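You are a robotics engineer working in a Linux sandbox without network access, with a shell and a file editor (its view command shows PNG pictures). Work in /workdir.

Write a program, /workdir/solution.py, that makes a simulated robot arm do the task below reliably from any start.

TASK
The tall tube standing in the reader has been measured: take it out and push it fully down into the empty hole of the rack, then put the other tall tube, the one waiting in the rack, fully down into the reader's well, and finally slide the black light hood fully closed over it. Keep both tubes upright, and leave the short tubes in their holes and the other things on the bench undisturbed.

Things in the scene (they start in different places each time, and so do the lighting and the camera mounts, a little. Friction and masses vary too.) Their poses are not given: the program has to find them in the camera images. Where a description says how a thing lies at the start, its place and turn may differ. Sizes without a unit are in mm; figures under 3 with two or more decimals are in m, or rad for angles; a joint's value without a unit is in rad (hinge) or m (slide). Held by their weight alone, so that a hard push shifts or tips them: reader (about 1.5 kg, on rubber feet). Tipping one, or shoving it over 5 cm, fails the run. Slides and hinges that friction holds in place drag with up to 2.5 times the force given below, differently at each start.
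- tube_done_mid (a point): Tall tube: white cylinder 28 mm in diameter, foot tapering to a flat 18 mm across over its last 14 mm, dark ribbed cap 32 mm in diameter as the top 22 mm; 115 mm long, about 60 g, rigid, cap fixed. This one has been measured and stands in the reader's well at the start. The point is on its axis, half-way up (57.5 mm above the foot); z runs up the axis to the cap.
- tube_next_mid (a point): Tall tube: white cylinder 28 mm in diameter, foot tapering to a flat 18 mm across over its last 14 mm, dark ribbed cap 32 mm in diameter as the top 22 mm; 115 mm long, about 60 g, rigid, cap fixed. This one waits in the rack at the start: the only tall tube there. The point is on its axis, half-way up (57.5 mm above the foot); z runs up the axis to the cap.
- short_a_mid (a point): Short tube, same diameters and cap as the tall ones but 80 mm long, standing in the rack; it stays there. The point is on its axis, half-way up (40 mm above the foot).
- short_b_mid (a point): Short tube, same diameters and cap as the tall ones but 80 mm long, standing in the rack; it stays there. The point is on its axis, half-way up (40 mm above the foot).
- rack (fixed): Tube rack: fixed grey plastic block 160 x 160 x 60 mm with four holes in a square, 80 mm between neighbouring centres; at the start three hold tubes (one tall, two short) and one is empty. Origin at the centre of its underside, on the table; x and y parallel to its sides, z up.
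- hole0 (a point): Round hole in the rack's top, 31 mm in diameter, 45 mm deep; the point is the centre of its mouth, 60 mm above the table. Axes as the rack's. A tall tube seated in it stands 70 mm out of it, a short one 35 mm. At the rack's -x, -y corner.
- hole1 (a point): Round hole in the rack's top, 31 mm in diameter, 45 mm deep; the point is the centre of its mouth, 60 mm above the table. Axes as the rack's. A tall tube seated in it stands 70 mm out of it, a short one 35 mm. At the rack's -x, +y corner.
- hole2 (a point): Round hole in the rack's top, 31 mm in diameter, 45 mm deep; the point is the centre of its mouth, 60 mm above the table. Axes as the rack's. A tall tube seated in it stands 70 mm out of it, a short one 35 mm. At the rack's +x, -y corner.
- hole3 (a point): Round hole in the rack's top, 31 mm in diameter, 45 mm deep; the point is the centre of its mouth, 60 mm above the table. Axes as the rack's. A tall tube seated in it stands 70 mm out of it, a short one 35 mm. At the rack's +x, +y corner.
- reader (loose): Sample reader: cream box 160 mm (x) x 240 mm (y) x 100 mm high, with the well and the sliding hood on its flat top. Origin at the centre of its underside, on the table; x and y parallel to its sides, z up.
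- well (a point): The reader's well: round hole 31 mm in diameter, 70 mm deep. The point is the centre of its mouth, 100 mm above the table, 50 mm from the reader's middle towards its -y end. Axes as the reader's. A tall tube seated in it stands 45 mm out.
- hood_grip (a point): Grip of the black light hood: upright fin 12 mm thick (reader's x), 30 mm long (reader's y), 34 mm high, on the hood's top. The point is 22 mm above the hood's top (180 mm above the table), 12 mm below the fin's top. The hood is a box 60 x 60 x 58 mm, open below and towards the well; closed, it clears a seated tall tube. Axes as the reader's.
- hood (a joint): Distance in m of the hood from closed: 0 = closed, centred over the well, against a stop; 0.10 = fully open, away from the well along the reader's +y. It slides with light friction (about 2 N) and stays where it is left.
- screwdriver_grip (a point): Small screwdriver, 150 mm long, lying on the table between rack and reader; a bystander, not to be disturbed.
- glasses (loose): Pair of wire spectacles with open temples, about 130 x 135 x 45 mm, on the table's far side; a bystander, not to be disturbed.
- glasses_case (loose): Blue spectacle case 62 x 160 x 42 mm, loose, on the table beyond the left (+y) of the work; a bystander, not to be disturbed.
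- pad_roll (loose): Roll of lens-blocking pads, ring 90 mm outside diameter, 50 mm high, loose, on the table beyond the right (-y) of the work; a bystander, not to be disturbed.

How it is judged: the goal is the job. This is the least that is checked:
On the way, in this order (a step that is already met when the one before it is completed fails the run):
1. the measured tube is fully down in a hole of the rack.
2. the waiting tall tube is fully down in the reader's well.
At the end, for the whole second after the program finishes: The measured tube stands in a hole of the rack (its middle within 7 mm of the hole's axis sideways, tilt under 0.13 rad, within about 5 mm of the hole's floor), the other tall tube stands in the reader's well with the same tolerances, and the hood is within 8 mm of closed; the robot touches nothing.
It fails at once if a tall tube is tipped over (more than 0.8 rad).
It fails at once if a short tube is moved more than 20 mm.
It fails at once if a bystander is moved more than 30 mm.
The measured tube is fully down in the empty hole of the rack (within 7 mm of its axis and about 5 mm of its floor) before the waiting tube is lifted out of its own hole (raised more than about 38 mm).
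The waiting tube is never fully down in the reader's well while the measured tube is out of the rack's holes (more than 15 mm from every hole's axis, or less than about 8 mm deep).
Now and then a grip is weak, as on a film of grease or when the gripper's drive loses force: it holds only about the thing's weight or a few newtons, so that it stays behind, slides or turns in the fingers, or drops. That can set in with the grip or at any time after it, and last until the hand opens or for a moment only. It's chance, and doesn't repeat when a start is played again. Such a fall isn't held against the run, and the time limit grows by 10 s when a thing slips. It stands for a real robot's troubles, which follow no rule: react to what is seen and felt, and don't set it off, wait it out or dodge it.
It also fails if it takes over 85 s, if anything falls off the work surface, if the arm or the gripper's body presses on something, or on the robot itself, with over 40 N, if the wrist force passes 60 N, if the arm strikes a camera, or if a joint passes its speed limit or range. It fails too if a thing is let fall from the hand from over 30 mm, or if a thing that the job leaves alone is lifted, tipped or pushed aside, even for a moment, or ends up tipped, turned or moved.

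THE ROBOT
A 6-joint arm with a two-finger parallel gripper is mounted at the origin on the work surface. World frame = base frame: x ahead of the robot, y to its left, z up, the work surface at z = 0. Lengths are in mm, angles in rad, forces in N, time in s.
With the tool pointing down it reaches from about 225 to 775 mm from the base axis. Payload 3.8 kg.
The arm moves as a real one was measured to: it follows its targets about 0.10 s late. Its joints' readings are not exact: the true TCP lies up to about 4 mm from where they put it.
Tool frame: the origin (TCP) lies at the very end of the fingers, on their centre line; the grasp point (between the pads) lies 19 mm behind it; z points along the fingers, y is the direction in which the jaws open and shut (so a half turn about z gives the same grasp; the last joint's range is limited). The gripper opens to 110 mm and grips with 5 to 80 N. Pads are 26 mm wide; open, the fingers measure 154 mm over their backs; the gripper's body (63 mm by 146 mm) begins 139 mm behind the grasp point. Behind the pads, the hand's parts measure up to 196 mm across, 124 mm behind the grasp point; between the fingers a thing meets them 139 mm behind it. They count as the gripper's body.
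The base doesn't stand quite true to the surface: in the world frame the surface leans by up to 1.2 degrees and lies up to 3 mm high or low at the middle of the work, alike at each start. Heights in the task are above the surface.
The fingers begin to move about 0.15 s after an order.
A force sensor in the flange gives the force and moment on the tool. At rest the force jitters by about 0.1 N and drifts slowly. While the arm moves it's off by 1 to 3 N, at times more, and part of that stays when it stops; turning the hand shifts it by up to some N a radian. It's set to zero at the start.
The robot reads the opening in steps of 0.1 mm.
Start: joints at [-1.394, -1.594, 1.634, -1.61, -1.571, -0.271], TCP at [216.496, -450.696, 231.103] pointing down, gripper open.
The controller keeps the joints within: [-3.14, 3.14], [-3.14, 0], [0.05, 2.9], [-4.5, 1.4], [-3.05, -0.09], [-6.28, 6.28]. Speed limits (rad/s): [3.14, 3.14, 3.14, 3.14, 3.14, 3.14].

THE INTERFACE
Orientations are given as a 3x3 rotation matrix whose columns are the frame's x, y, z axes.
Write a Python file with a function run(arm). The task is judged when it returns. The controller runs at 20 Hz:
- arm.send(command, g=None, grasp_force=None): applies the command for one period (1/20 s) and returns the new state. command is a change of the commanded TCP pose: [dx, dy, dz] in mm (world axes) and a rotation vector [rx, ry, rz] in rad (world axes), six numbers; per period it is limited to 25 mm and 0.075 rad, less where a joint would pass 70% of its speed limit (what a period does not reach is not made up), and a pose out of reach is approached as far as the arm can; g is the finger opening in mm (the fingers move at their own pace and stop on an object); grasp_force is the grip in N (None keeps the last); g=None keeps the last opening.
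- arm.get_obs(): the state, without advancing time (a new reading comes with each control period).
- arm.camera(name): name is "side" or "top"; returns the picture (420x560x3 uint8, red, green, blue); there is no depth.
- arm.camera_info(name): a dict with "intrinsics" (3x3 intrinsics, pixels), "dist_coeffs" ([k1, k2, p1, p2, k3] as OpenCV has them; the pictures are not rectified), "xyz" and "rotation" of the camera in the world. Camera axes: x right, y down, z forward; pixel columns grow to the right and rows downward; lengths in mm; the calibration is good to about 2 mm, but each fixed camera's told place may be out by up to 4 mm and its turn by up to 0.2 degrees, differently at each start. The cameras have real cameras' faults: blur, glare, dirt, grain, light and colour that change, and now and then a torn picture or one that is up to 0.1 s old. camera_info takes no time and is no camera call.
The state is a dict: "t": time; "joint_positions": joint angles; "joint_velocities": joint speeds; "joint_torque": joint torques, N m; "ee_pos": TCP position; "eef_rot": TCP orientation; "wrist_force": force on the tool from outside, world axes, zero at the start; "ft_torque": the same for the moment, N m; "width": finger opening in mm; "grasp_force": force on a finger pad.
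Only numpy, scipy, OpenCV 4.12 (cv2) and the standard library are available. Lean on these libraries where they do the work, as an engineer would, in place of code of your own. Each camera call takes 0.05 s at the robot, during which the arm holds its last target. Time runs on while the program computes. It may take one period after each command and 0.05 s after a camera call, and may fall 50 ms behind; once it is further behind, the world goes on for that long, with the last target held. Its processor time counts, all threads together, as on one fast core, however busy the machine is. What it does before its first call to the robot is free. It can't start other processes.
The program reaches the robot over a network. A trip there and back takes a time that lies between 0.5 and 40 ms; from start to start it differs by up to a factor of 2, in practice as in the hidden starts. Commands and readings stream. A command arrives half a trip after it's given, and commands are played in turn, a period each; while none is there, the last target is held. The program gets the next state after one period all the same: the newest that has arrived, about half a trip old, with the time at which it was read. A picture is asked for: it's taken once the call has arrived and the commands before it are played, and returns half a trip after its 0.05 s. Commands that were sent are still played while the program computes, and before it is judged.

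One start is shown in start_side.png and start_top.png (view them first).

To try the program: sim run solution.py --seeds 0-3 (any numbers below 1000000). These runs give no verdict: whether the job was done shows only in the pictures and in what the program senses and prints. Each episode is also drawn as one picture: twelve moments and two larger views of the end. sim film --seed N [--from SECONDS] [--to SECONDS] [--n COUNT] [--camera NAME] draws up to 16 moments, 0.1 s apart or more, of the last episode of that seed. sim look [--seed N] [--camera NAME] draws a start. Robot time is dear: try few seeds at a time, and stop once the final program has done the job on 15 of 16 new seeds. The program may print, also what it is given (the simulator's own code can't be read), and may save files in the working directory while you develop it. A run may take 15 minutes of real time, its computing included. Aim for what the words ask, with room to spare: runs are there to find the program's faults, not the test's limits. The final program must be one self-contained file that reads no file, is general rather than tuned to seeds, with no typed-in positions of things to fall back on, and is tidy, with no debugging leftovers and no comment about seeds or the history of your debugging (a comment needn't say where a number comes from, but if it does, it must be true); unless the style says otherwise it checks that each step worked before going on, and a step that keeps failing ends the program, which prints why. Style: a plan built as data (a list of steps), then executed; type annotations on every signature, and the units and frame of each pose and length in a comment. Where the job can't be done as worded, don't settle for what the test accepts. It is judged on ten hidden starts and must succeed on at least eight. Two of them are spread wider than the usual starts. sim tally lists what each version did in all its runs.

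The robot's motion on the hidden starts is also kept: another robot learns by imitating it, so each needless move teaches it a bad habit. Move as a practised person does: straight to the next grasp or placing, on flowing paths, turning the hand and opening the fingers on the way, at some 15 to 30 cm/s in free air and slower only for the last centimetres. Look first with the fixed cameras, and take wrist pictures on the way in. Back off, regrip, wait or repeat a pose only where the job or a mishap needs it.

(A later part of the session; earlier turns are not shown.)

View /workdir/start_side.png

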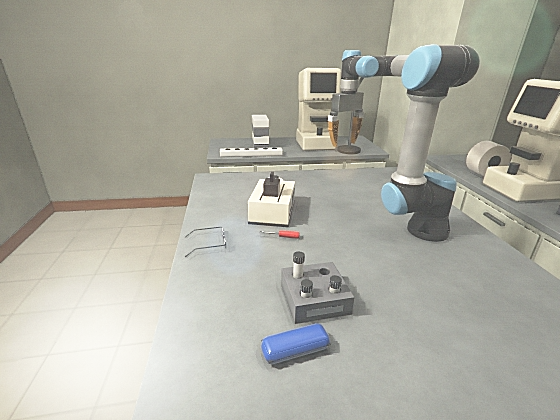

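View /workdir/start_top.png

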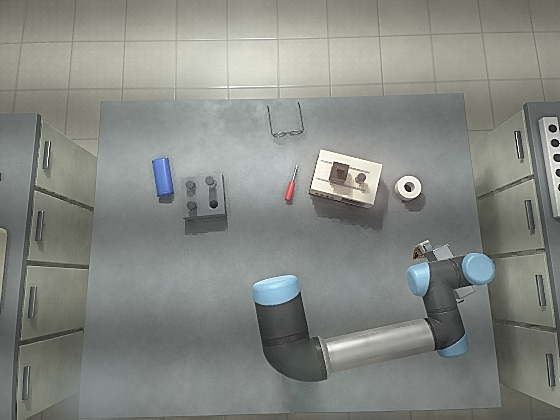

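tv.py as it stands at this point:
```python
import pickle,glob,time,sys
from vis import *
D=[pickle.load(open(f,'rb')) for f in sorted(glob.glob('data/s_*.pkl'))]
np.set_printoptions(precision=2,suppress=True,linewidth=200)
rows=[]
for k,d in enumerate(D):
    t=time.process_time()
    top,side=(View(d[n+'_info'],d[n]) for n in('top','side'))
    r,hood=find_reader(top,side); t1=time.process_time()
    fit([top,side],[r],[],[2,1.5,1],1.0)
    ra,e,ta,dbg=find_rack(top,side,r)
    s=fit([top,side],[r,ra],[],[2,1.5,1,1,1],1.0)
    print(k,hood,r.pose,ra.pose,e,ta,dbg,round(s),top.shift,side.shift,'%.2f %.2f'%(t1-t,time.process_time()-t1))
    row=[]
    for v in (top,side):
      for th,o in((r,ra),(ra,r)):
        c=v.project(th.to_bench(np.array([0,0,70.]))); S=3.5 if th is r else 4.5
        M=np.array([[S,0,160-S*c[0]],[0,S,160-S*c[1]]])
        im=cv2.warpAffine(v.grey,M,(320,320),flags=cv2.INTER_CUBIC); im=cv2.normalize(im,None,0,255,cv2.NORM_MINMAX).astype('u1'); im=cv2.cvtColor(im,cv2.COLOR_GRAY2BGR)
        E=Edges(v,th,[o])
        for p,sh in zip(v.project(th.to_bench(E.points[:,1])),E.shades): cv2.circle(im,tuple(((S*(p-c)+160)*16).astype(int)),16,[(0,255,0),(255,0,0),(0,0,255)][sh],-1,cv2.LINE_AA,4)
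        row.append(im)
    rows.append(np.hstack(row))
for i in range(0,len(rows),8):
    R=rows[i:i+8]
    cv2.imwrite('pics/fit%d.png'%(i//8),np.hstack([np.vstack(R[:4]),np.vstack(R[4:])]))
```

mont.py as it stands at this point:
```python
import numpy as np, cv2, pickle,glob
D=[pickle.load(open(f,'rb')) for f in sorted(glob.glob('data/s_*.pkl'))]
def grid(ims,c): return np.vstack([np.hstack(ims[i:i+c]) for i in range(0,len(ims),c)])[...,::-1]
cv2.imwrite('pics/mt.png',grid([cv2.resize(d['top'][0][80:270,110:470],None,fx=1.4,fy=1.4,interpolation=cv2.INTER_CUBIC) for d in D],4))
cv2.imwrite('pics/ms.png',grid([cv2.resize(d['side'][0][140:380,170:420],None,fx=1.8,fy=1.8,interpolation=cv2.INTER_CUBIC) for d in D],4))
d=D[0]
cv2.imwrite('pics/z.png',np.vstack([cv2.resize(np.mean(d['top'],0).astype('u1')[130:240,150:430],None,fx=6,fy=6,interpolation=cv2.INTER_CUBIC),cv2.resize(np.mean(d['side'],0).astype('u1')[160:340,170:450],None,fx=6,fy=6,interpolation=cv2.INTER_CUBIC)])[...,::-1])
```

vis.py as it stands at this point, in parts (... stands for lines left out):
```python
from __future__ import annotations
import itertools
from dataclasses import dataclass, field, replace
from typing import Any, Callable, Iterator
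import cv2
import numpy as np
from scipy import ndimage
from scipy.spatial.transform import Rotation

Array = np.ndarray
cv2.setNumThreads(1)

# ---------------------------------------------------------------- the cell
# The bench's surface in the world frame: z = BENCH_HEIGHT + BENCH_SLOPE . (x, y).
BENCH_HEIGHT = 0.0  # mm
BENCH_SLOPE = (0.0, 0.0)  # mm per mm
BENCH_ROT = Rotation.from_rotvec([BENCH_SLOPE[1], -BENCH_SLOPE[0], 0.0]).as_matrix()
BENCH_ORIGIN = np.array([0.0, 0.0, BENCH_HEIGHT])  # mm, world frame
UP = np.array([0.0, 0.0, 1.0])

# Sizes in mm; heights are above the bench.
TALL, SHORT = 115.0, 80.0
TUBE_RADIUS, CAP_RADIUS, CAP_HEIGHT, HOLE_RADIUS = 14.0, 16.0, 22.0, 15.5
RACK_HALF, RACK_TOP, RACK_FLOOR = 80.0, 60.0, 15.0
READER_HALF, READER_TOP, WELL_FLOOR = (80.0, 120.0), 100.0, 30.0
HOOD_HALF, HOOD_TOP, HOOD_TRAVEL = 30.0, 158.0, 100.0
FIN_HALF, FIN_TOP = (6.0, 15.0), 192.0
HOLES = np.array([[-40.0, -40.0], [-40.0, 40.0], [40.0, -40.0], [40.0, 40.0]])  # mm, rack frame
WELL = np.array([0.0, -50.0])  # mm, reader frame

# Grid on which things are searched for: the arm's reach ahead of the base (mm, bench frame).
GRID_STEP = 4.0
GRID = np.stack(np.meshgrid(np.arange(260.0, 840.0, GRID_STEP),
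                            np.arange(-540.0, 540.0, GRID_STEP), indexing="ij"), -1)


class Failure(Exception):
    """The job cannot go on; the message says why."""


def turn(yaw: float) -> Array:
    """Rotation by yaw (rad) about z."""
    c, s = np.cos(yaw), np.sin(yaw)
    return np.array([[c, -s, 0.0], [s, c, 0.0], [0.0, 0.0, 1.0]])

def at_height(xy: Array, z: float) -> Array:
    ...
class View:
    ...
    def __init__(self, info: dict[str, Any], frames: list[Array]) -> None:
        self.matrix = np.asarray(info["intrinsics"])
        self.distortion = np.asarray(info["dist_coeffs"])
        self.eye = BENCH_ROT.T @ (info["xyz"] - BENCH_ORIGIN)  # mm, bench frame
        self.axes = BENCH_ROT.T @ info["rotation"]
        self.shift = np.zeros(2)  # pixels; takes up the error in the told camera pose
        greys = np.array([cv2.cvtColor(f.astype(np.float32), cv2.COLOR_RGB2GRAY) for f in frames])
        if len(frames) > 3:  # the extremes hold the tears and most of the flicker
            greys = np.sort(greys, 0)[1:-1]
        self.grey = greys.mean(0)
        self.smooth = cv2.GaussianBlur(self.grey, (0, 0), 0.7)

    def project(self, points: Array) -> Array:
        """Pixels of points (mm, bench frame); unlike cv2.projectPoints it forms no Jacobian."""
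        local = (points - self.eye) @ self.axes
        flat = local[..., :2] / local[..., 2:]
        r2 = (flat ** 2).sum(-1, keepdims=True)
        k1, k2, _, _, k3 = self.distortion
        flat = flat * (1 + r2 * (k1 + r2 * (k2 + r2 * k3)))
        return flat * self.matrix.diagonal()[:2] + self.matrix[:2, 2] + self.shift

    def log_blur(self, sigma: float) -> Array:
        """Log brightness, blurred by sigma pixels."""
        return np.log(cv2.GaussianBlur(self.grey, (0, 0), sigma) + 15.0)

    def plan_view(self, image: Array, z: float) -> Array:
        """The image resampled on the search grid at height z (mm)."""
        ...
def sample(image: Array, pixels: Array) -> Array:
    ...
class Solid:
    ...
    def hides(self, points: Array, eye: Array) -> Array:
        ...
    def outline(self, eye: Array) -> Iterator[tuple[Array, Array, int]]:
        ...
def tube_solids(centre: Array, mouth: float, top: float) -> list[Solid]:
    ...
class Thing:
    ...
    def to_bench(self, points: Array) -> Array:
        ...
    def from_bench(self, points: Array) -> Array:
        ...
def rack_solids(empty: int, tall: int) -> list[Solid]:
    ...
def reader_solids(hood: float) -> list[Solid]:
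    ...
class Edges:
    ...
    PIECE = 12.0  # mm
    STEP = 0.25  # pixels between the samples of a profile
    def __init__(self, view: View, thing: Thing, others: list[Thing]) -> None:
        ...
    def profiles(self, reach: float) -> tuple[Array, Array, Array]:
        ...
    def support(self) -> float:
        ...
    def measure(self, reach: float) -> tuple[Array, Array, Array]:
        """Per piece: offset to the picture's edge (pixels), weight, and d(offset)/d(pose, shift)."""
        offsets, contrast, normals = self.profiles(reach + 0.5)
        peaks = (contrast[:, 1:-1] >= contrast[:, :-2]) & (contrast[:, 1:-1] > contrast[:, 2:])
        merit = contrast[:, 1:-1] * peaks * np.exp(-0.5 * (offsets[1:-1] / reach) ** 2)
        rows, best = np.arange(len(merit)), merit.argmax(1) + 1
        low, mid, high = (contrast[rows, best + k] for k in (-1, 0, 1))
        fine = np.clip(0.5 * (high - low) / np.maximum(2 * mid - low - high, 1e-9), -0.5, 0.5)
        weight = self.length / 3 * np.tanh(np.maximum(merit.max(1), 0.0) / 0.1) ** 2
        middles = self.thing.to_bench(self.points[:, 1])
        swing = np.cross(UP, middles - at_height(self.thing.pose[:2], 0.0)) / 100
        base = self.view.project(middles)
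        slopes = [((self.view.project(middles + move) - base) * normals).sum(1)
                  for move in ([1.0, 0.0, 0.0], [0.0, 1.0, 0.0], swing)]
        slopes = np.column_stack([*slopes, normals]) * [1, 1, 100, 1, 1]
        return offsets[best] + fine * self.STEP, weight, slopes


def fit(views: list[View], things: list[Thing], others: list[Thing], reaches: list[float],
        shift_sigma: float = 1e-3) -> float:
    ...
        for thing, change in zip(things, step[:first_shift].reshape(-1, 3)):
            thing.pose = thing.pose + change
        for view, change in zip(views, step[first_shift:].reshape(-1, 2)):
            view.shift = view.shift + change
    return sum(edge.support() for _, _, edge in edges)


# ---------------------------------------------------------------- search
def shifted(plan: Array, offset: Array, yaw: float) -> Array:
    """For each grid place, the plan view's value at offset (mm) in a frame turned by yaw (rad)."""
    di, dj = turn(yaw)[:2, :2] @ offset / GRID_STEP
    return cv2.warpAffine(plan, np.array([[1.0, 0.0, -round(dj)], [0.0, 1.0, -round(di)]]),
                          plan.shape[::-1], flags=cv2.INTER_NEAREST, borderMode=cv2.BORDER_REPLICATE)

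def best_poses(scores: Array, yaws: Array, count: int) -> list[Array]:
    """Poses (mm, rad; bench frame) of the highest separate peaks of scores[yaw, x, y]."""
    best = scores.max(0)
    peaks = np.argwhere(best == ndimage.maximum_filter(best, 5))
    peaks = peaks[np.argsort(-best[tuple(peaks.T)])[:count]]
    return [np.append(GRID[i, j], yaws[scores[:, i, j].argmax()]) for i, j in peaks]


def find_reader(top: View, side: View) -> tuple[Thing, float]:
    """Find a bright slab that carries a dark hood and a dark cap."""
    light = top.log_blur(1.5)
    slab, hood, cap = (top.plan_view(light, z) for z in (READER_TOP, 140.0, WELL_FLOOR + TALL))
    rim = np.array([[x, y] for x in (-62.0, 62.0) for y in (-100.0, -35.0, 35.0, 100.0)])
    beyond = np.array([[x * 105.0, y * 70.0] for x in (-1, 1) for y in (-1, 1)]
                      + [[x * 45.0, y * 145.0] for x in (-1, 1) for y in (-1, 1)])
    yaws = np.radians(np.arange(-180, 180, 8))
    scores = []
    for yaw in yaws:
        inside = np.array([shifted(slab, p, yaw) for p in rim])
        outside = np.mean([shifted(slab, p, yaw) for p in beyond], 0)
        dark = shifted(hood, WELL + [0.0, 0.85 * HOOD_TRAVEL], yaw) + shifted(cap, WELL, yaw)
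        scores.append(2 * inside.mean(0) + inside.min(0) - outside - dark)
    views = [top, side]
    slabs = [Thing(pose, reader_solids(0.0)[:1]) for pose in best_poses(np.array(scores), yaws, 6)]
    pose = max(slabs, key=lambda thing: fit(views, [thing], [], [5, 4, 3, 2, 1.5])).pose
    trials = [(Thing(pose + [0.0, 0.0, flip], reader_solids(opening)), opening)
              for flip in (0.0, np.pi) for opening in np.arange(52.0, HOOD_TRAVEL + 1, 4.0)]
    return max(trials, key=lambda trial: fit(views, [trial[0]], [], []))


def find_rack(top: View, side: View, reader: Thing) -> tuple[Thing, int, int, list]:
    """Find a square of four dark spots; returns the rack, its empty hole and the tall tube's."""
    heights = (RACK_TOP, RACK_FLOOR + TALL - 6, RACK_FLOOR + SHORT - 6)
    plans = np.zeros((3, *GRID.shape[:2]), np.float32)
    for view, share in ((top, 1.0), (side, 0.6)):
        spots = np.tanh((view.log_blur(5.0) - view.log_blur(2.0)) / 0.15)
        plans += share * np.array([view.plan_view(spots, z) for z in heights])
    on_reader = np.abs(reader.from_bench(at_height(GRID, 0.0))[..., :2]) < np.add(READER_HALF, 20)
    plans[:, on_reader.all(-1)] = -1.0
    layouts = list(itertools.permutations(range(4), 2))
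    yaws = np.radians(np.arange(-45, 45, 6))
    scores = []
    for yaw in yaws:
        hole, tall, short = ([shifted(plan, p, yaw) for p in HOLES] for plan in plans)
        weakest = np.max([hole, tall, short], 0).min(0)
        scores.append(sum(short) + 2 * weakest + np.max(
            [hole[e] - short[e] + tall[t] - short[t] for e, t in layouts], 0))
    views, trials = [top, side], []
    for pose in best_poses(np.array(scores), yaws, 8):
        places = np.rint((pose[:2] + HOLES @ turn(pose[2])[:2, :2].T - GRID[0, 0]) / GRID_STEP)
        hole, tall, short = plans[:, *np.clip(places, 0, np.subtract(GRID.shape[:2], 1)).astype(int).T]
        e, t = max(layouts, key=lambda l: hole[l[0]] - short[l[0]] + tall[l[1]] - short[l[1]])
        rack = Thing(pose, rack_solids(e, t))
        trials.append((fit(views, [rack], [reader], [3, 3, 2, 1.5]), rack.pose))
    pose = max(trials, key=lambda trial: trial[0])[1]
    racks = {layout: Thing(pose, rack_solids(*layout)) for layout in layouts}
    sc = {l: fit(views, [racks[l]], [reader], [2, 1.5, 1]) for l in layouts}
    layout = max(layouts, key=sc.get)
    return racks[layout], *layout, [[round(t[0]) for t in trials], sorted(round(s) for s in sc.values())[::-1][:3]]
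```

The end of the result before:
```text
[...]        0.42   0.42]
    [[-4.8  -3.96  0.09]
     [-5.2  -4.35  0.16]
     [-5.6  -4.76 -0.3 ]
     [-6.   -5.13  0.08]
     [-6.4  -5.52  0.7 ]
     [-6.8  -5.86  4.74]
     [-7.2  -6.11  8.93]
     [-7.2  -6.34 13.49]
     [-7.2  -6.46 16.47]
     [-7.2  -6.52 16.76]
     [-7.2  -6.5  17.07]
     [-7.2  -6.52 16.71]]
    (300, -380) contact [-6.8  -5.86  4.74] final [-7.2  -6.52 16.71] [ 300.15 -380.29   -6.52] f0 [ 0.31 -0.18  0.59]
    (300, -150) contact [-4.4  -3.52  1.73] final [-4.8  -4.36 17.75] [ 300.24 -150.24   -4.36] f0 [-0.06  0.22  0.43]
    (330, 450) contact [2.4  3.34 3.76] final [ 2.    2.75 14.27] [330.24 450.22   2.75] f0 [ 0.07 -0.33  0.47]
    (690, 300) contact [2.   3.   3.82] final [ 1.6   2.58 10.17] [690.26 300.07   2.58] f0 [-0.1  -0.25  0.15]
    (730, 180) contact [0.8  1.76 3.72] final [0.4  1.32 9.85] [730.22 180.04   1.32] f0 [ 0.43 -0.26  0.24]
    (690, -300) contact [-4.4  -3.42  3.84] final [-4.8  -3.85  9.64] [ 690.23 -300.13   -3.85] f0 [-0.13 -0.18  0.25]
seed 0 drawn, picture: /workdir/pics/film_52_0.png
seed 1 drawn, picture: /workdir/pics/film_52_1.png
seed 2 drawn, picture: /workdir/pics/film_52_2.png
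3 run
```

```bash
cd /workdir; sed -i 's/^BENCH_HEIGHT = 0.0/BENCH_HEIGHT = -3.0/; s/^BENCH_SLOPE = (0.0, 0.0)/BENCH_SLOPE = (0.0045, 0.0109)/' vis.py
cat > cal.py <<'E'
import pickle,glob
from vis import *
np.set_printoptions(precision=2,suppress=True,linewidth=200)
D=[pickle.load(open(f,'rb')) for f in sorted(glob.glob('data/s_*.pkl'))]
R=[]
for k,d in enumerate(D):
    top,side=(View(d[n+'_info'],d[n]) for n in('top','side'))
    r,h=find_reader(top,side); fit([top,side],[r],[],[2,1.5,1],1.0); ra,e,t,dbg=find_rack(top,side,r)
    fit([top,side],[r,ra],[],[2,1.5,1,1],1.0); sh=np.r_[top.shift,side.shift]; J=np.r_[r.pose,ra.pose]
    top.shift=np.zeros(2); side.shift=np.zeros(2)
    P=[]
    for v in (top,side):
        a,b=Thing(r.pose,r.solids),Thing(ra.pose,ra.solids)
        fit([v],[a,b],[],[3,2,2,1.5,1,1,1,1]); P.append(np.r_[a.pose,b.pose])
    dd=P[1]-P[0]; dd[[2,5]]*=100
    s=np.sign(r.pose[1]-ra.pose[1])
    R.append(np.r_[sh,dd,s*(dd[:2]-dd[3:5]),s])
    print(k,dbg,R[-1])
R=np.array(R); print(R.mean(0));print(R.std(0)); print(R[R[:,-1]>0].mean(0)); print(R[R[:,-1]<0].mean(0))
E
OMP_NUM_THREADS=1 python3 cal.py
```

```text
0 [[234, 63, -14, -16, -39, -63, -34, -44], [235, 183, 183]] [-0.26 -0.66  0.37  0.89 -2.68  2.    0.58 -2.36  7.73 -0.52 -0.32 -5.74  1.  ]
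1 [[234, -1, 41, 8, 29, 6, 12, 16], [233, 195, 194]] [-0.83  0.95 -0.44  0.07  5.02 -3.24 -0.64  6.14 -3.48 -1.05  1.12 -0.24 -1.  ]
2 [[193, 17, -6, 42, -17, 18, 33, 46], [191, 148, 138]] [ 0.58  0.01 -0.06  1.32  3.23  9.58 -0.13  1.7  15.49  0.27  1.52 -5.91  1.  ]
3 [[256, 119, 60, 17, 23, -15, -12, 45], [261, 205, 202]] [ 0.83 -0.06  0.35  0.24 -1.89 -0.16 -0.04 -1.1   5.89  0.14  0.78  6.05 -1.  ]
4 [[183, -16, 2, 66, 57, -16, 39, -36], [208, 184, 174]] [ 0.93  0.71 -1.05  1.36  6.48 10.11  1.85 10.21 15.62  2.07 -3.72 -5.51  1.  ]
5 [[239, 45, 21, 11, -4, -34, -43, -16], [251, 196, 192]] [ 0.3  -0.03 -0.75  0.96  6.14  6.33  2.46  1.95  4.71  0.33 -4.19 -1.62 -1.  ]
6 [[234, 63, 50, 75, -49, 23, 43, -35], [233, 187, 184]] [ 0.96  0.41 -0.01  0.47  1.94  7.18 -0.59  1.95  7.65  0.86 -0.01 -0.48  1.  ]
7 [[293, -4, 7, 74, 3, 5, -3, -11], [293, 242, 239]] [ 0.59  0.53 -0.1   0.51  1.47  0.61 -0.58  3.16  4.74  0.24  1.69  4.13 -1.  ]
8 [[264, 59, 114, 75, 72, -29, -13, -36], [264, 223, 219]] [-0.18 -0.3  -0.07 -0.2  -1.6  -1.91  0.22 -0.49 -1.88  0.12 -1.1  -0.04  1.  ]
9 [[264, 1, 88, 21, 7, 17, -4, -12], [264, 205, 200]] [ 0.73 -0.55 -0.3   1.93  2.8  21.53 -1.24 -0.75 11.91 -0.3  -3.56 -9.62 -1.  ]
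10 [[218, 54, -31, 31, 5, 26, -16, -27], [229, 180, 179]] [ 0.51  0.03 -0.22  1.28  1.55  9.67  1.13  2.5  14.97 -0.66 -0.94 -5.3   1.  ]
11 [[142, 36, 29, 13, 7, -93, 19, -56], [165, 140, 133]] [-0.75  1.45 -0.82  0.47  9.04 -1.34 -0.5  10.16  2.67  0.91 -1.12 -4.01  1.  ]
12 [[308, 14, 35, -21, 41, 72, -12, 0], [306, 262, 261]] [ 0.2  -0.24 -0.95 -0.05  4.1  -0.02  1.24 -0.41  0.43  1.25 -4.51  0.44 -1.  ]
13 [[121, 1, -47, 21, 51, 61, -25, 4], [143, 136, 129]] [ 0.3  -0.9   0.11 -0.19 -3.6  -0.71  0.51 -5.7   1.56  0.48 -2.1   2.27 -1.  ]
14 [[294, 52, 51, 24, -32, 5, 20, 47], [294, 240, 239]] [-0.4   0.69 -0.31  0.54  3.65  2.4  -1.32  4.43  0.23  0.27  0.78 -2.16 -1.  ]
15 [[190, 0, 21, 18, 71, 29, -11, 42], [203, 193, 189]] [-0.05  0.34  0.6   0.77  0.79  2.86  0.17 -1.73  7.07  0.91  2.52 -4.2   1.  ]
16 [[257, 62, -7, 41, 46, 54, 38, 115], [255, 242, 232]] [ 0.36  0.59 -0.86  0.28  6.51  2.02 -0.09  4.64  2.69 -0.06 -1.86  0.67 -1.  ]
17 [[237, 58, 50, -52, 21, -28, -33, -47], [238, 192, 191]] [-0.63  1.07 -0.7  -0.56  6.25 -5.71  0.23  5.38 -7.81  0.17  0.86  2.1   1.  ]
18 [[233, 28, -15, 21, 16, 12, -26, -33], [233, 192, 190]] [ 0.72  0.34 -0.24  1.02  5.4   9.57  3.59  3.19  8.62 -0.48 -2.2  -0.95 -1.  ]
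19 [[290, -8, -8, 70, 105, -11, 45, -23], [288, 260, 253]] [-0.54  0.4  -0.4  -0.03  3.3  -2.46  1.23  2.84 -2.63 -0.15 -0.45 -0.17 -1.  ]
20 [[268, 53, 44, 29, 105, 31, 9, 23], [267, 253, 244]] [ 0.91  0.87 -0.31  0.14  4.57  2.14 -1.37  5.78  4.55  0.8   1.21  2.41 -1.  ]
21 [[250, 51, 56, 38, 17, 79, -27, -14], [252, 207, 205]] [-0.32 -0.88  0.7   0.72 -4.93  3.54  1.17 -6.21  7.93  0.72  1.28 -4.39  1.  ]
22 [[183, 4, 59, 34, 56, 68, 8, -49], [281, 234, 223]] [ 0.48 -0.53 -0.36  0.34  0.77  3.3  -0.5  -1.83  3.63 -0.17 -2.59  0.34 -1.  ]
23 [[203, 48, 35, 49, 25, 38, -53, -30], [208, 180, 170]] [ 0.67 -0.09  0.02  0.45  0.3   4.54  0.29  0.45  6.87  0.89 -0.15 -2.33  1.  ]
24 [[261, 51, -7, 30, -5, 4, -1, 23], [261, 202, 197]] [ -0.92   1.03  -0.78  -0.65   5.43 -13.54  -0.62   6.1   -6.63   0.28   0.67   6.91  -1.  ]
25 [[217, 72, 6, 70, 76, 31, -1, 45], [216, 195, 185]] [ 0.2   0.61 -0.07  0.44  3.82  3.8  -0.47  2.56  5.14 -1.77  1.26 -1.34  1.  ]
26 [[162, -36, -45, 5, 35, 14, 1, -43], [183, 156, 150]] [ 0.47  1.22 -1.25  0.85  9.42  5.01 -0.33 12.48  8.43  1.99 -3.06 -3.42  1.  ]
27 [[305, -1, 74, 59, -10, 37, 9, 21], [302, 244, 242]] [ 1.82 -0.84  0.75  0.75 -5.32 13.36 -0.17 -5.02 11.   -0.06  0.3  -2.36 -1.  ]
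28 [[214, 58, 40, 43, 78, 45, 49, 72], [213, 189, 187]] [-0.22  0.76  0.03  0.52  3.85  1.53 -0.17  2.31  4.21 -1.61  1.53 -2.67  1.  ]
29 [[168, 38, -53, 10, 25, 2, 38, -45], [203, 166, 156]] [ 0.    0.24  0.34  1.18  2.31  6.61 -0.75 -0.02 11.82 -0.25  2.33 -5.2   1.  ]
30 [[202, 60, -7, 40, 38, -33, 40, -16], [203, 183, 181]] [ 0.27  1.9  -0.44 -0.39  8.87 -0.29  0.14  7.41 -3.51  0.29  1.45  3.22  1.  ]
31 [[237, -6, -29, 32, 33, -26, -12, -20], [235, 193, 185]] [-0.32 -1.02  0.48 -0.37 -9.57 -5.16 -5.58 -8.55 -2.75  0.4   1.02  2.41 -1.  ]
32 [[277, 37, 61, 93, 35, -49, -40, 56], [275, 232, 225]] [-0.92  0.66 -0.54  0.05  4.29 -2.49 -1.25  4.46 -3.92  0.08  0.17 -1.43 -1.  ]
33 [[279, 19, -37, 16, -19, 16, -8, 49], [278, 230, 229]] [ 0.46  0.13  0.2   0.99  1.32 11.68 -0.36  1.22  6.42  0.32 -0.11 -5.26 -1.  ]
34 [[255, 69, 67, 69, 56, -95, 46, 6], [256, 234, 230]] [ 1.28  0.24  1.06  0.17 -1.1   6.4  -0.1  -4.5   6.73 -0.87  3.41 -0.33  1.  ]
35 [[266, -15, 25, 15, -8, 40, 6, -5], [265, 229, 223]] [ 0.2  -0.03  0.37  0.97 -0.9  11.18 -0.36  0.53  5.54 -0.2   1.44 -5.64 -1.  ]
36 [[229, 54, 75, -23, 50, -8, 57, -6], [225, 180, 178]] [ 0.04  0.25 -0.17  0.03  1.57 -0.19 -0.06  1.89  1.12  0.08 -0.32 -1.31  1.  ]
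37 [[269, 109, 36, -16, 75, -12, -33, 25], [269, 220, 220]] [ 0.28  0.09 -0.02  0.17  0.33 -0.18 -0.22  0.95  2.47  0.24  0.62  2.66 -1.  ]
38 [[231, 53, 71, 83, 58, 62, 6, 73], [229, 201, 192]] [ 0.21 -0.38  0.54  0.64 -1.99  4.63 -0.19 -2.82  9.14  1.14  0.83 -4.51  1.  ]
39 [[188, -10, 2, -12, -54, 6, -55, -3], [194, 160, 159]] [ 0.66  0.27 -0.34  0.16  2.88  2.55  0.34  2.01  4.    0.26 -0.87  1.45 -1.  ]
40 [[256, 77, -3, 51, 4, 28, -14, 5], [257, 213, 208]] [ 1.17  1.46 -0.48  0.16  6.85  2.36  0.54  8.58  7.06  0.59  1.73  4.7  -1.  ]
41 [[208, -34, -38, -49, -35, -39, -8, 19], [208, 171, 171]] [ -1.35   0.77  -0.1   -0.74   2.77  -9.18  -0.24   1.5  -12.4   -0.2    1.27   3.21   1.  ]
42 [[170, 66, 54, 9, 17, 1, 6, -5], [230, 198, 193]] [ 0.38 -0.06 -0.23  0.42  0.87  3.94  0.26  2.33  5.46 -0.86 -1.46 -1.52  1.  ]
43 [[243, 46, 40, 78, 82, 33, -3, -40], [243, 211, 207]] [ 0.4   0.75  0.43  0.04  2.38  2.7  -0.79 -0.53  1.65 -0.18  2.91  1.05  1.  ]
44 [[182, -42, 0, 56, 9, -17, -50, -23], [179, 125, 122]] [-0.53 -0.2   0.15  0.12 -1.39 -2.03 -0.51 -1.21  0.6   0.37 -0.17 -2.62  1.  ]
45 [[218, 13, -3, 56, -52, -44, -45, 25], [218, 180, 173]] [ 1.   -0.73  0.52  0.85 -4.14  8.8   0.19 -3.15 10.86  0.6  -0.98 -2.06  1.  ]
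46 [[207, -14, 42, 18, -16, -36, 1, -9], [207, 167, 166]] [ 0.31  0.26  0.05  0.47  1.8   4.06 -0.37  1.56  5.22 -0.15  0.24 -1.17  1.  ]
47 [[225, 58, 26, -40, 17, 58, 3, 64], [228, 181, 178]] [-0.26 -0.86  0.91  1.19 -4.6   5.41 -0.35 -6.07 10.73 -0.34  1.46 -5.32  1.  ]
[ 0.2   0.22 -0.09  0.43  1.84  2.97 -0.08  1.42  4.32  0.15 -0.03 -1.14  0.08]
[0.64 0.67 0.52 0.56 4.   5.93 1.22 4.41 5.94 0.74 1.84 3.48 1.  ]
[ 0.14  0.26  0.02  0.49  1.72  3.14  0.03  1.36  5.44  0.15  0.37 -2.3   1.  ]
[ 0.28  0.17 -0.22  0.36  1.98  2.78 -0.2   1.48  3.    0.15 -0.5   0.23 -1.  ]
```

```bash
cd /workdir; python3 - <<'E'
s=open('vis.py').read()
s=s.replace('''        self.shift = np.zeros(2)  # pixels; takes up the error in the told camera pose
''','''        self.error = np.zeros(6)  # correction made to the told pose: mm, rad; bench frame
''')
s=s.replace(" + self.matrix[:2, 2] + self.shift"," + self.matrix[:2, 2]")
s=s.replace('''    def log_blur(''','''    def correct(self, change: Array) -> None:
        """Shift (mm) and turn (rad) the camera, in the bench frame."""
        self.error = self.error + change
        self.eye = self.eye + change[:3]
        self.axes = Rotation.from_rotvec(change[3:]).as_matrix() @ self.axes

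    def log_blur(''')
a=s.index("        swing = np.cross(UP"); b=s.index("# ---------------------------------------------------------------- search")
s=s[:a]+'''        moved = self.view.project(middles + np.eye(3)[:, None]) - self.view.project(middles)
        slope = (moved * normals).sum(-1).T  # pixels per mm along each bench axis
        swing = np.cross(middles - at_height(self.thing.pose[:2], 0.0), slope)[:, 2]
        slopes = np.column_stack([slope[:, :2], swing,
                                  -slope, np.cross(slope, middles - self.view.eye)])
        return offsets[best] + fine * self.STEP, weight, slopes


def fit(views: list[View], things: list[Thing], others: list[Thing], reaches: list[float],
        cameras_too: bool = False) -> float:
    """Move things onto the pictures' edges, one round per reach (pixels); returns their support.

    The others only hide edges. With cameras_too the camera poses give way within their tolerance.
    """
    edges = [(i, j, Edges(view, thing, [t for t in things + others if t is not thing]))
             for i, thing in enumerate(things) for j, view in enumerate(views)]
    split = 3 * len(things)
    prior = np.concatenate([[10.0, 10.0, 0.1] * len(things), np.tile(CAMERA_SIGMA, len(views))]) ** -2
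    free = len(prior) if cameras_too else split
    for reach in reaches:
        normal = np.diag(prior)
        pull = -prior * np.concatenate([np.zeros(split), *(view.error for view in views)])
        for i, j, edge in edges:
            offset, weight, slopes = edge.measure(reach)
            weight = weight / (1 + (offset / (0.5 * reach)) ** 2)
            columns = np.r_[3 * i:3 * i + 3, split + 6 * j:split + 6 * j + 6]
            normal[np.ix_(columns, columns)] += slopes.T @ (weight[:, None] * slopes)
            pull[columns] += slopes.T @ (weight * offset)
        step = np.linalg.solve(normal[:free, :free], pull[:free])
        for thing, change in zip(things, step[:split].reshape(-1, 3)):
            thing.pose = thing.pose + change
        for view, change in zip(views, step[split:].reshape(-1, 6)):
            view.correct(change)
    return sum(edge.support() for _, _, edge in edges)


'''+s[b:]
s=s.replace("d(offset)/d(pose, shift)","its slopes by pose and camera")
s=s.replace('''

class Failure''','''CAMERA_SIGMA = np.array([2.0, 2.0, 2.0, 0.0016, 0.0016, 0.0016])  # mm, rad: error of a told pose


class Failure''')
a=s.index("    views = [top, side]\n    slabs")
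s=s[:a]+'''    views = [top, side]
    slabs = [Thing(pose, reader_solids(0.0)[:1]) for pose in best_poses(np.array(scores), yaws, 6)]
    pose = max(slabs, key=lambda thing: fit(views, [thing], [], [5, 4, 3, 2, 1.5])).pose
    fit(views, [slab := Thing(pose, reader_solids(0.0)[:1])], [], [3, 2, 1.5], cameras_too=True)
    ends = [best_hood(views, slab.pose + [0.0, 0.0, flip], np.arange(48.0, HOOD_TRAVEL + 1, 4.0))
            for flip in (0.0, np.pi)]
    return max(ends, key=lambda end: end[0])[1]


def best_hood(views: list[View], pose: Array, openings: Array) -> tuple[float, Thing, float]:
    """Support, reader and hood opening (mm) that suit the pictures best at this reader pose."""
    readers = [Thing(pose, reader_solids(opening)) for opening in openings]
    supports = [fit(views, [reader], [], []) for reader in readers]
    best = int(np.argmax(supports))
    return supports[best], readers[best], openings[best]


def find_rack(top: View, side: View, reader: Thing) -> tuple[Thing, int, int]:
    """Find a square of four dark spots; returns the rack, its empty hole and the tall tube's."""
    heights = (RACK_TOP, RACK_FLOOR + TALL - 6, RACK_FLOOR + SHORT - 6)
    plans = np.zeros((3, *GRID.shape[:2]), np.float32)
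    for view, share in ((top, 1.0), (side, 0.6)):
        spots = np.tanh((view.log_blur(5.0) - view.log_blur(2.0)) / 0.15)
        plans += share * np.array([view.plan_view(spots, z) for z in heights])
    on_reader = np.abs(reader.from_bench(at_height(GRID, 0.0))[..., :2]) < np.add(READER_HALF, 20)
    plans[:, on_reader.all(-1)] = -1.0
    layouts = list(itertools.permutations(range(4), 2))
    yaws = np.radians(np.arange(-45, 45, 5))
    scores = np.zeros((len(layouts), len(yaws), *GRID.shape[:2]), np.float32)
    for k, yaw in enumerate(yaws):
        hole, tall, short = ([shifted(plan, p, yaw) for p in HOLES] for plan in plans)
        for n, (e, t) in enumerate(layouts):
            spots = np.array([hole[e], tall[t], *(short[i] for i in {0, 1, 2, 3} - {e, t})])
            scores[n, k] = spots.sum(0) + 2 * spots.min(0)
    views = [top, side]
    racks = [Thing(pose, rack_solids(*layout)) for layout, score in zip(layouts, scores)
             for pose in best_poses(score, yaws, 2)]
    sc = [fit(views, [rack], [reader], [3, 2.5, 2, 1.5]) for rack in racks]
    pose = racks[np.argmax(sc)].pose
    racks = [Thing(pose, rack_solids(*layout)) for layout in layouts]
    s2 = [fit(views, [rack], [reader], [1.5, 1]) for rack in racks]
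    best = int(np.argmax(s2))
    global DBG; DBG = [np.sort(np.round(sc))[::-1][:4], np.sort(np.round(s2))[::-1][:3]]
    return racks[best], *layouts[best]


@dataclass
class Scene:
    """What the cameras found."""
    reader: Thing
    rack: Thing
    empty: int  # the rack's empty hole
    tall: int  # the hole with the waiting tube
    hood: float  # mm from closed
    views: list[View]


def find_scene(top: View, side: View) -> Scene:
    """Locate the reader and the rack in both pictures."""
    views = [top, side]
    reader = find_reader(top, side)
    rack, empty, tall = find_rack(top, side, reader)
    fit(views, [reader, rack], [], [2, 1.5, 1, 1], cameras_too=True)
    _, reader, hood = best_hood(views, reader.pose, np.arange(48.0, HOOD_TRAVEL + 1, 2.0))
    return Scene(reader, rack, empty, tall, hood, views)
'''
s=s.replace("-> tuple[Thing, float]:\n    \"\"\"Find a bright","-> Thing:\n    \"\"\"Find a bright")
open('vis.py','w').write(s)
s=open('tv.py').read()
a=s.index("    r,hood="); b=s.index("    row=[]")
s=s[:a]+'''    sc=find_scene(top,side); r,ra=sc.reader,sc.rack
    import vis
    print(k,sc.hood,r.pose,ra.pose,sc.empty,sc.tall,vis.DBG,round(fit(sc.views,[r],[],[])),'%.2f'%(time.process_time()-t))
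'''+s[b:]
open('tv.py','w').write(s)
E
OMP_NUM_THREADS=1 python3 tv.py
```

View /workdir/pics/fit1.png

```text
0 88.0 [439.01 272.51  -0.29] [492.36 -84.49   0.14] 3 2 [array([233., 183., 182., 180.]), array([236., 184., 183.])] 377 0.75
1 96.0 [ 575.76 -282.81    0.27] [470.9  133.64  -0.06] 2 1 [array([233., 196., 195., 188.]), array([233., 195., 194.])] 338 0.70
2 100.0 [399.82 244.7   -0.25] [ 636.46 -107.91   -0.26] 2 1 [array([191., 154., 130., 129.]), array([189., 147., 137.])] 413 0.72
3 86.0 [ 572.51 -242.23    0.05] [577.44 134.17  -0.21] 1 0 [array([256., 175., 167., 139.]), array([262., 206., 202.])] 318 0.71
4 94.0 [655.63 182.38  -0.25] [ 610.43 -272.18   -0.2 ] 0 1 [array([204., 180., 166., 160.]), array([208., 183., 169.])] 399 0.75
5 92.0 [ 567.03 -247.08   -0.14] [528.57 339.92  -0.27] 1 2 [array([250., 188., 182., 179.]), array([249., 193., 190.])] 279 0.77
6 94.0 [593.06 182.14  -0.08] [ 614.21 -126.93   -0.1 ] 2 0 [array([231., 187., 183., 181.]), array([233., 187., 184.])] 441 0.74
7 86.0 [510.3  -90.49  -0.17] [508.36 356.84   0.2 ] 1 0 [array([286., 237., 228., 192.]), array([280., 233., 231.])] 294 0.74
8 88.0 [497.12 192.9    0.17] [ 559.83 -204.64   -0.07] 3 0 [array([264., 221., 219., 219.]), array([264., 222., 219.])] 446 0.73
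9 94.0 [ 571.19 -228.57    0.16] [625.99 237.59   0.25] 2 1 [array([262., 195., 194., 193.]), array([262., 202., 198.])] 267 0.75
10 90.0 [597.52  95.21  -0.21] [ 607.43 -165.7     0.21] 0 2 [array([222., 177., 175., 173.]), array([227., 178., 177.])] 402 0.74
11 86.0 [409.93 326.68  -0.29] [ 540.   -284.56   -0.22] 0 1 [array([165., 134., 130., 118.]), array([163., 138., 134.])] 369 0.76
12 94.0 [ 527.61 -130.59    6.09] [437.52 355.74  -0.23] 3 0 [array([308., 263., 261., 259.]), array([305., 262., 261.])] 338 0.76
13 98.0 [590.53 -65.81  -0.14] [534.72 351.01  -0.3 ] 3 1 [array([321., 269., 269., 230.]), array([325., 274., 272.])] 394 0.75
14 76.0 [ 656.49 -120.03    0.21] [574.7  320.29   0.13] 3 0 [array([294., 238., 236., 234.]), array([294., 239., 239.])] 258 0.79
15 96.0 [522.03 352.19  -0.27] [ 617.9  -218.74   -0.09] 2 3 [array([203., 194., 190., 187.]), array([203., 193., 189.])] 514 0.80
16 84.0 [ 433.8  -134.32   -0.09] [537.72 264.14   0.21] 1 0 [array([260., 241., 215., 206.]), array([258., 240., 232.])] 312 0.78
17 100.0 [582.2  196.55  -0.08] [ 495.72 -134.11    0.07] 3 0 [array([239., 190., 188., 187.]), array([238., 191., 191.])] 402 0.72
18 74.0 [ 461.57 -308.63   -0.25] [576.75 193.76   0.04] 2 3 [array([229., 191., 189., 185.]), array([230., 191., 190.])] 221 0.74
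19 88.0 [ 590.71 -273.32    6.02] [506.9  247.02   0.02] 0 2 [array([291., 266., 254., 245.]), array([289., 260., 253.])] 321 0.76
20 90.0 [ 472.05 -357.33    0.01] [465.55 222.89   0.29] 3 1 [array([270., 254., 243., 224.]), array([269., 254., 244.])] 311 0.74
21 94.0 [583.47 106.4   -0.24] [ 559.59 -209.49   -0.23] 3 2 [array([248., 207., 205., 201.]), array([252., 206., 204.])] 376 0.73
22 88.0 [ 454.07 -127.      0.09] [597.02 295.82   0.2 ] 0 2 [array([278., 226., 213., 212.]), array([281., 234., 222.])] 351 0.71
23 100.0 [449.65 207.8   -0.23] [515.09 -65.2   -0.17] 0 3 [array([204., 179., 168., 162.]), array([208., 181., 170.])] 438 0.71
24 90.0 [ 490.43 -294.87    0.  ] [561.58 284.02  -0.25] 1 2 [array([261., 149., 148., 141.]), array([261., 202., 197.])] 335 0.73
25 96.0 [504.17  80.77  -0.08] [ 582.61 -237.86    0.17] 3 1 [array([218., 198., 191., 187.]), array([218., 197., 187.])] 392 0.71
26 86.0 [461.36 247.01   0.12] [ 548.88 -189.97   -0.2 ] 2 3 [array([198., 157., 153., 153.]), array([186., 156., 151.])] 320 0.72
27 90.0 [ 487.44 -271.69   -0.1 ] [578.04 296.55  -0.18] 3 0 [array([309., 249., 245., 243.]), array([311., 251., 249.])] 382 0.71
28 96.0 [452.41 289.15  -0.28] [ 510.02 -211.99    0.27] 1 3 [array([214., 187., 184., 183.]), array([213., 187., 186.])] 482 0.69
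29 98.0 [485.24 201.92   6.14] [ 588.24 -134.31   -0.06] 0 1 [array([196., 164., 158., 146.]), array([201., 163., 154.])] 371 0.71
30 86.0 [608.83 275.89   0.05] [ 526.94 -200.     -0.23] 3 2 [array([204., 182., 181., 169.]), array([205., 182., 181.])] 449 0.72
31 90.0 [ 510.37 -305.89   -0.02] [550.46 206.54  -0.19] 0 3 [array([233., 193., 185., 178.]), array([228., 187., 180.])] 250 0.73
32 80.0 [ 456.15 -188.59   -0.11] [449.01 153.45   0.1 ] 1 2 [array([276., 237., 220., 219.]), array([277., 233., 226.])] 320 0.71
33 86.0 [ 432.38 -321.97    6.13] [431.13 275.55   0.02] 1 3 [array([282., 232., 230., 228.]), array([281., 234., 231.])] 330 0.70
34 82.0 [487.62 340.79   0.09] [ 558.16 -264.25    0.24] 3 2 [array([258., 235., 224., 216.]), array([257., 234., 230.])] 469 0.71
35 98.0 [ 572.69 -321.27    0.27] [426.84 215.02   0.25] 3 1 [array([269., 230., 228., 216.]), array([268., 230., 224.])] 332 0.70
36 88.0 [548.54 157.29  -0.06] [ 539.3  -198.63    0.22] 3 0 [array([232., 181., 180., 168.]), array([227., 180., 178.])] 439 0.77
37 76.0 [ 579.68 -153.76    0.12] [486.6  132.26  -0.26] 1 2 [array([268., 193., 192., 187.]), array([268., 220., 219.])] 310 0.74
38 92.0 [450.1   88.91   0.08] [ 488.68 -310.87   -0.  ] 1 0 [array([230., 202., 193., 186.]), array([228., 201., 190.])] 374 0.77
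39 98.0 [ 648.41 -132.03    6.17] [576.63 148.82  -0.16] 0 2 [array([195., 162., 158., 157.]), array([195., 160., 159.])] 374 0.72
40 84.0 [ 564.87 -254.4     6.02] [537.89 198.41  -0.1 ] 0 3 [array([261., 224., 205., 184.]), array([264., 219., 212.])] 369 0.72
41 88.0 [534.18 212.67   0.19] [ 504.92 -245.36    0.06] 2 1 [array([208., 176., 175., 168.]), array([208., 173., 172.])] 440 0.76
42 86.0 [596.18 118.05   0.12] [ 507.52 -258.47    0.17] 2 3 [array([228., 195., 192., 188.]), array([227., 187., 184.])] 335 0.72
43 80.0 [437.82 259.12   0.2 ] [ 477.68 -277.09   -0.14] 3 2 [array([248., 219., 214., 211.]), array([244., 211., 208.])] 391 0.73
44 88.0 [546.93 171.95   0.28] [ 544.26 -210.19   -0.09] 0 2 [array([180., 126., 123., 122.]), array([179., 124., 122.])] 329 0.73
45 88.0 [608.86 167.98   0.19] [497.4  -98.84   0.06] 1 2 [array([219., 175., 174., 169.]), array([218., 180., 173.])] 409 0.70
46 94.0 [502.72 193.95   0.07] [ 470.95 -244.33    0.16] 2 3 [array([208., 165., 163., 156.]), array([206., 165., 164.])] 431 0.72
47 96.0 [530.73 138.45  -0.24] [ 564.52 -164.76    0.21] 1 2 [array([226., 180., 175., 169.]), array([228., 180., 178.])] 422 0.69
```

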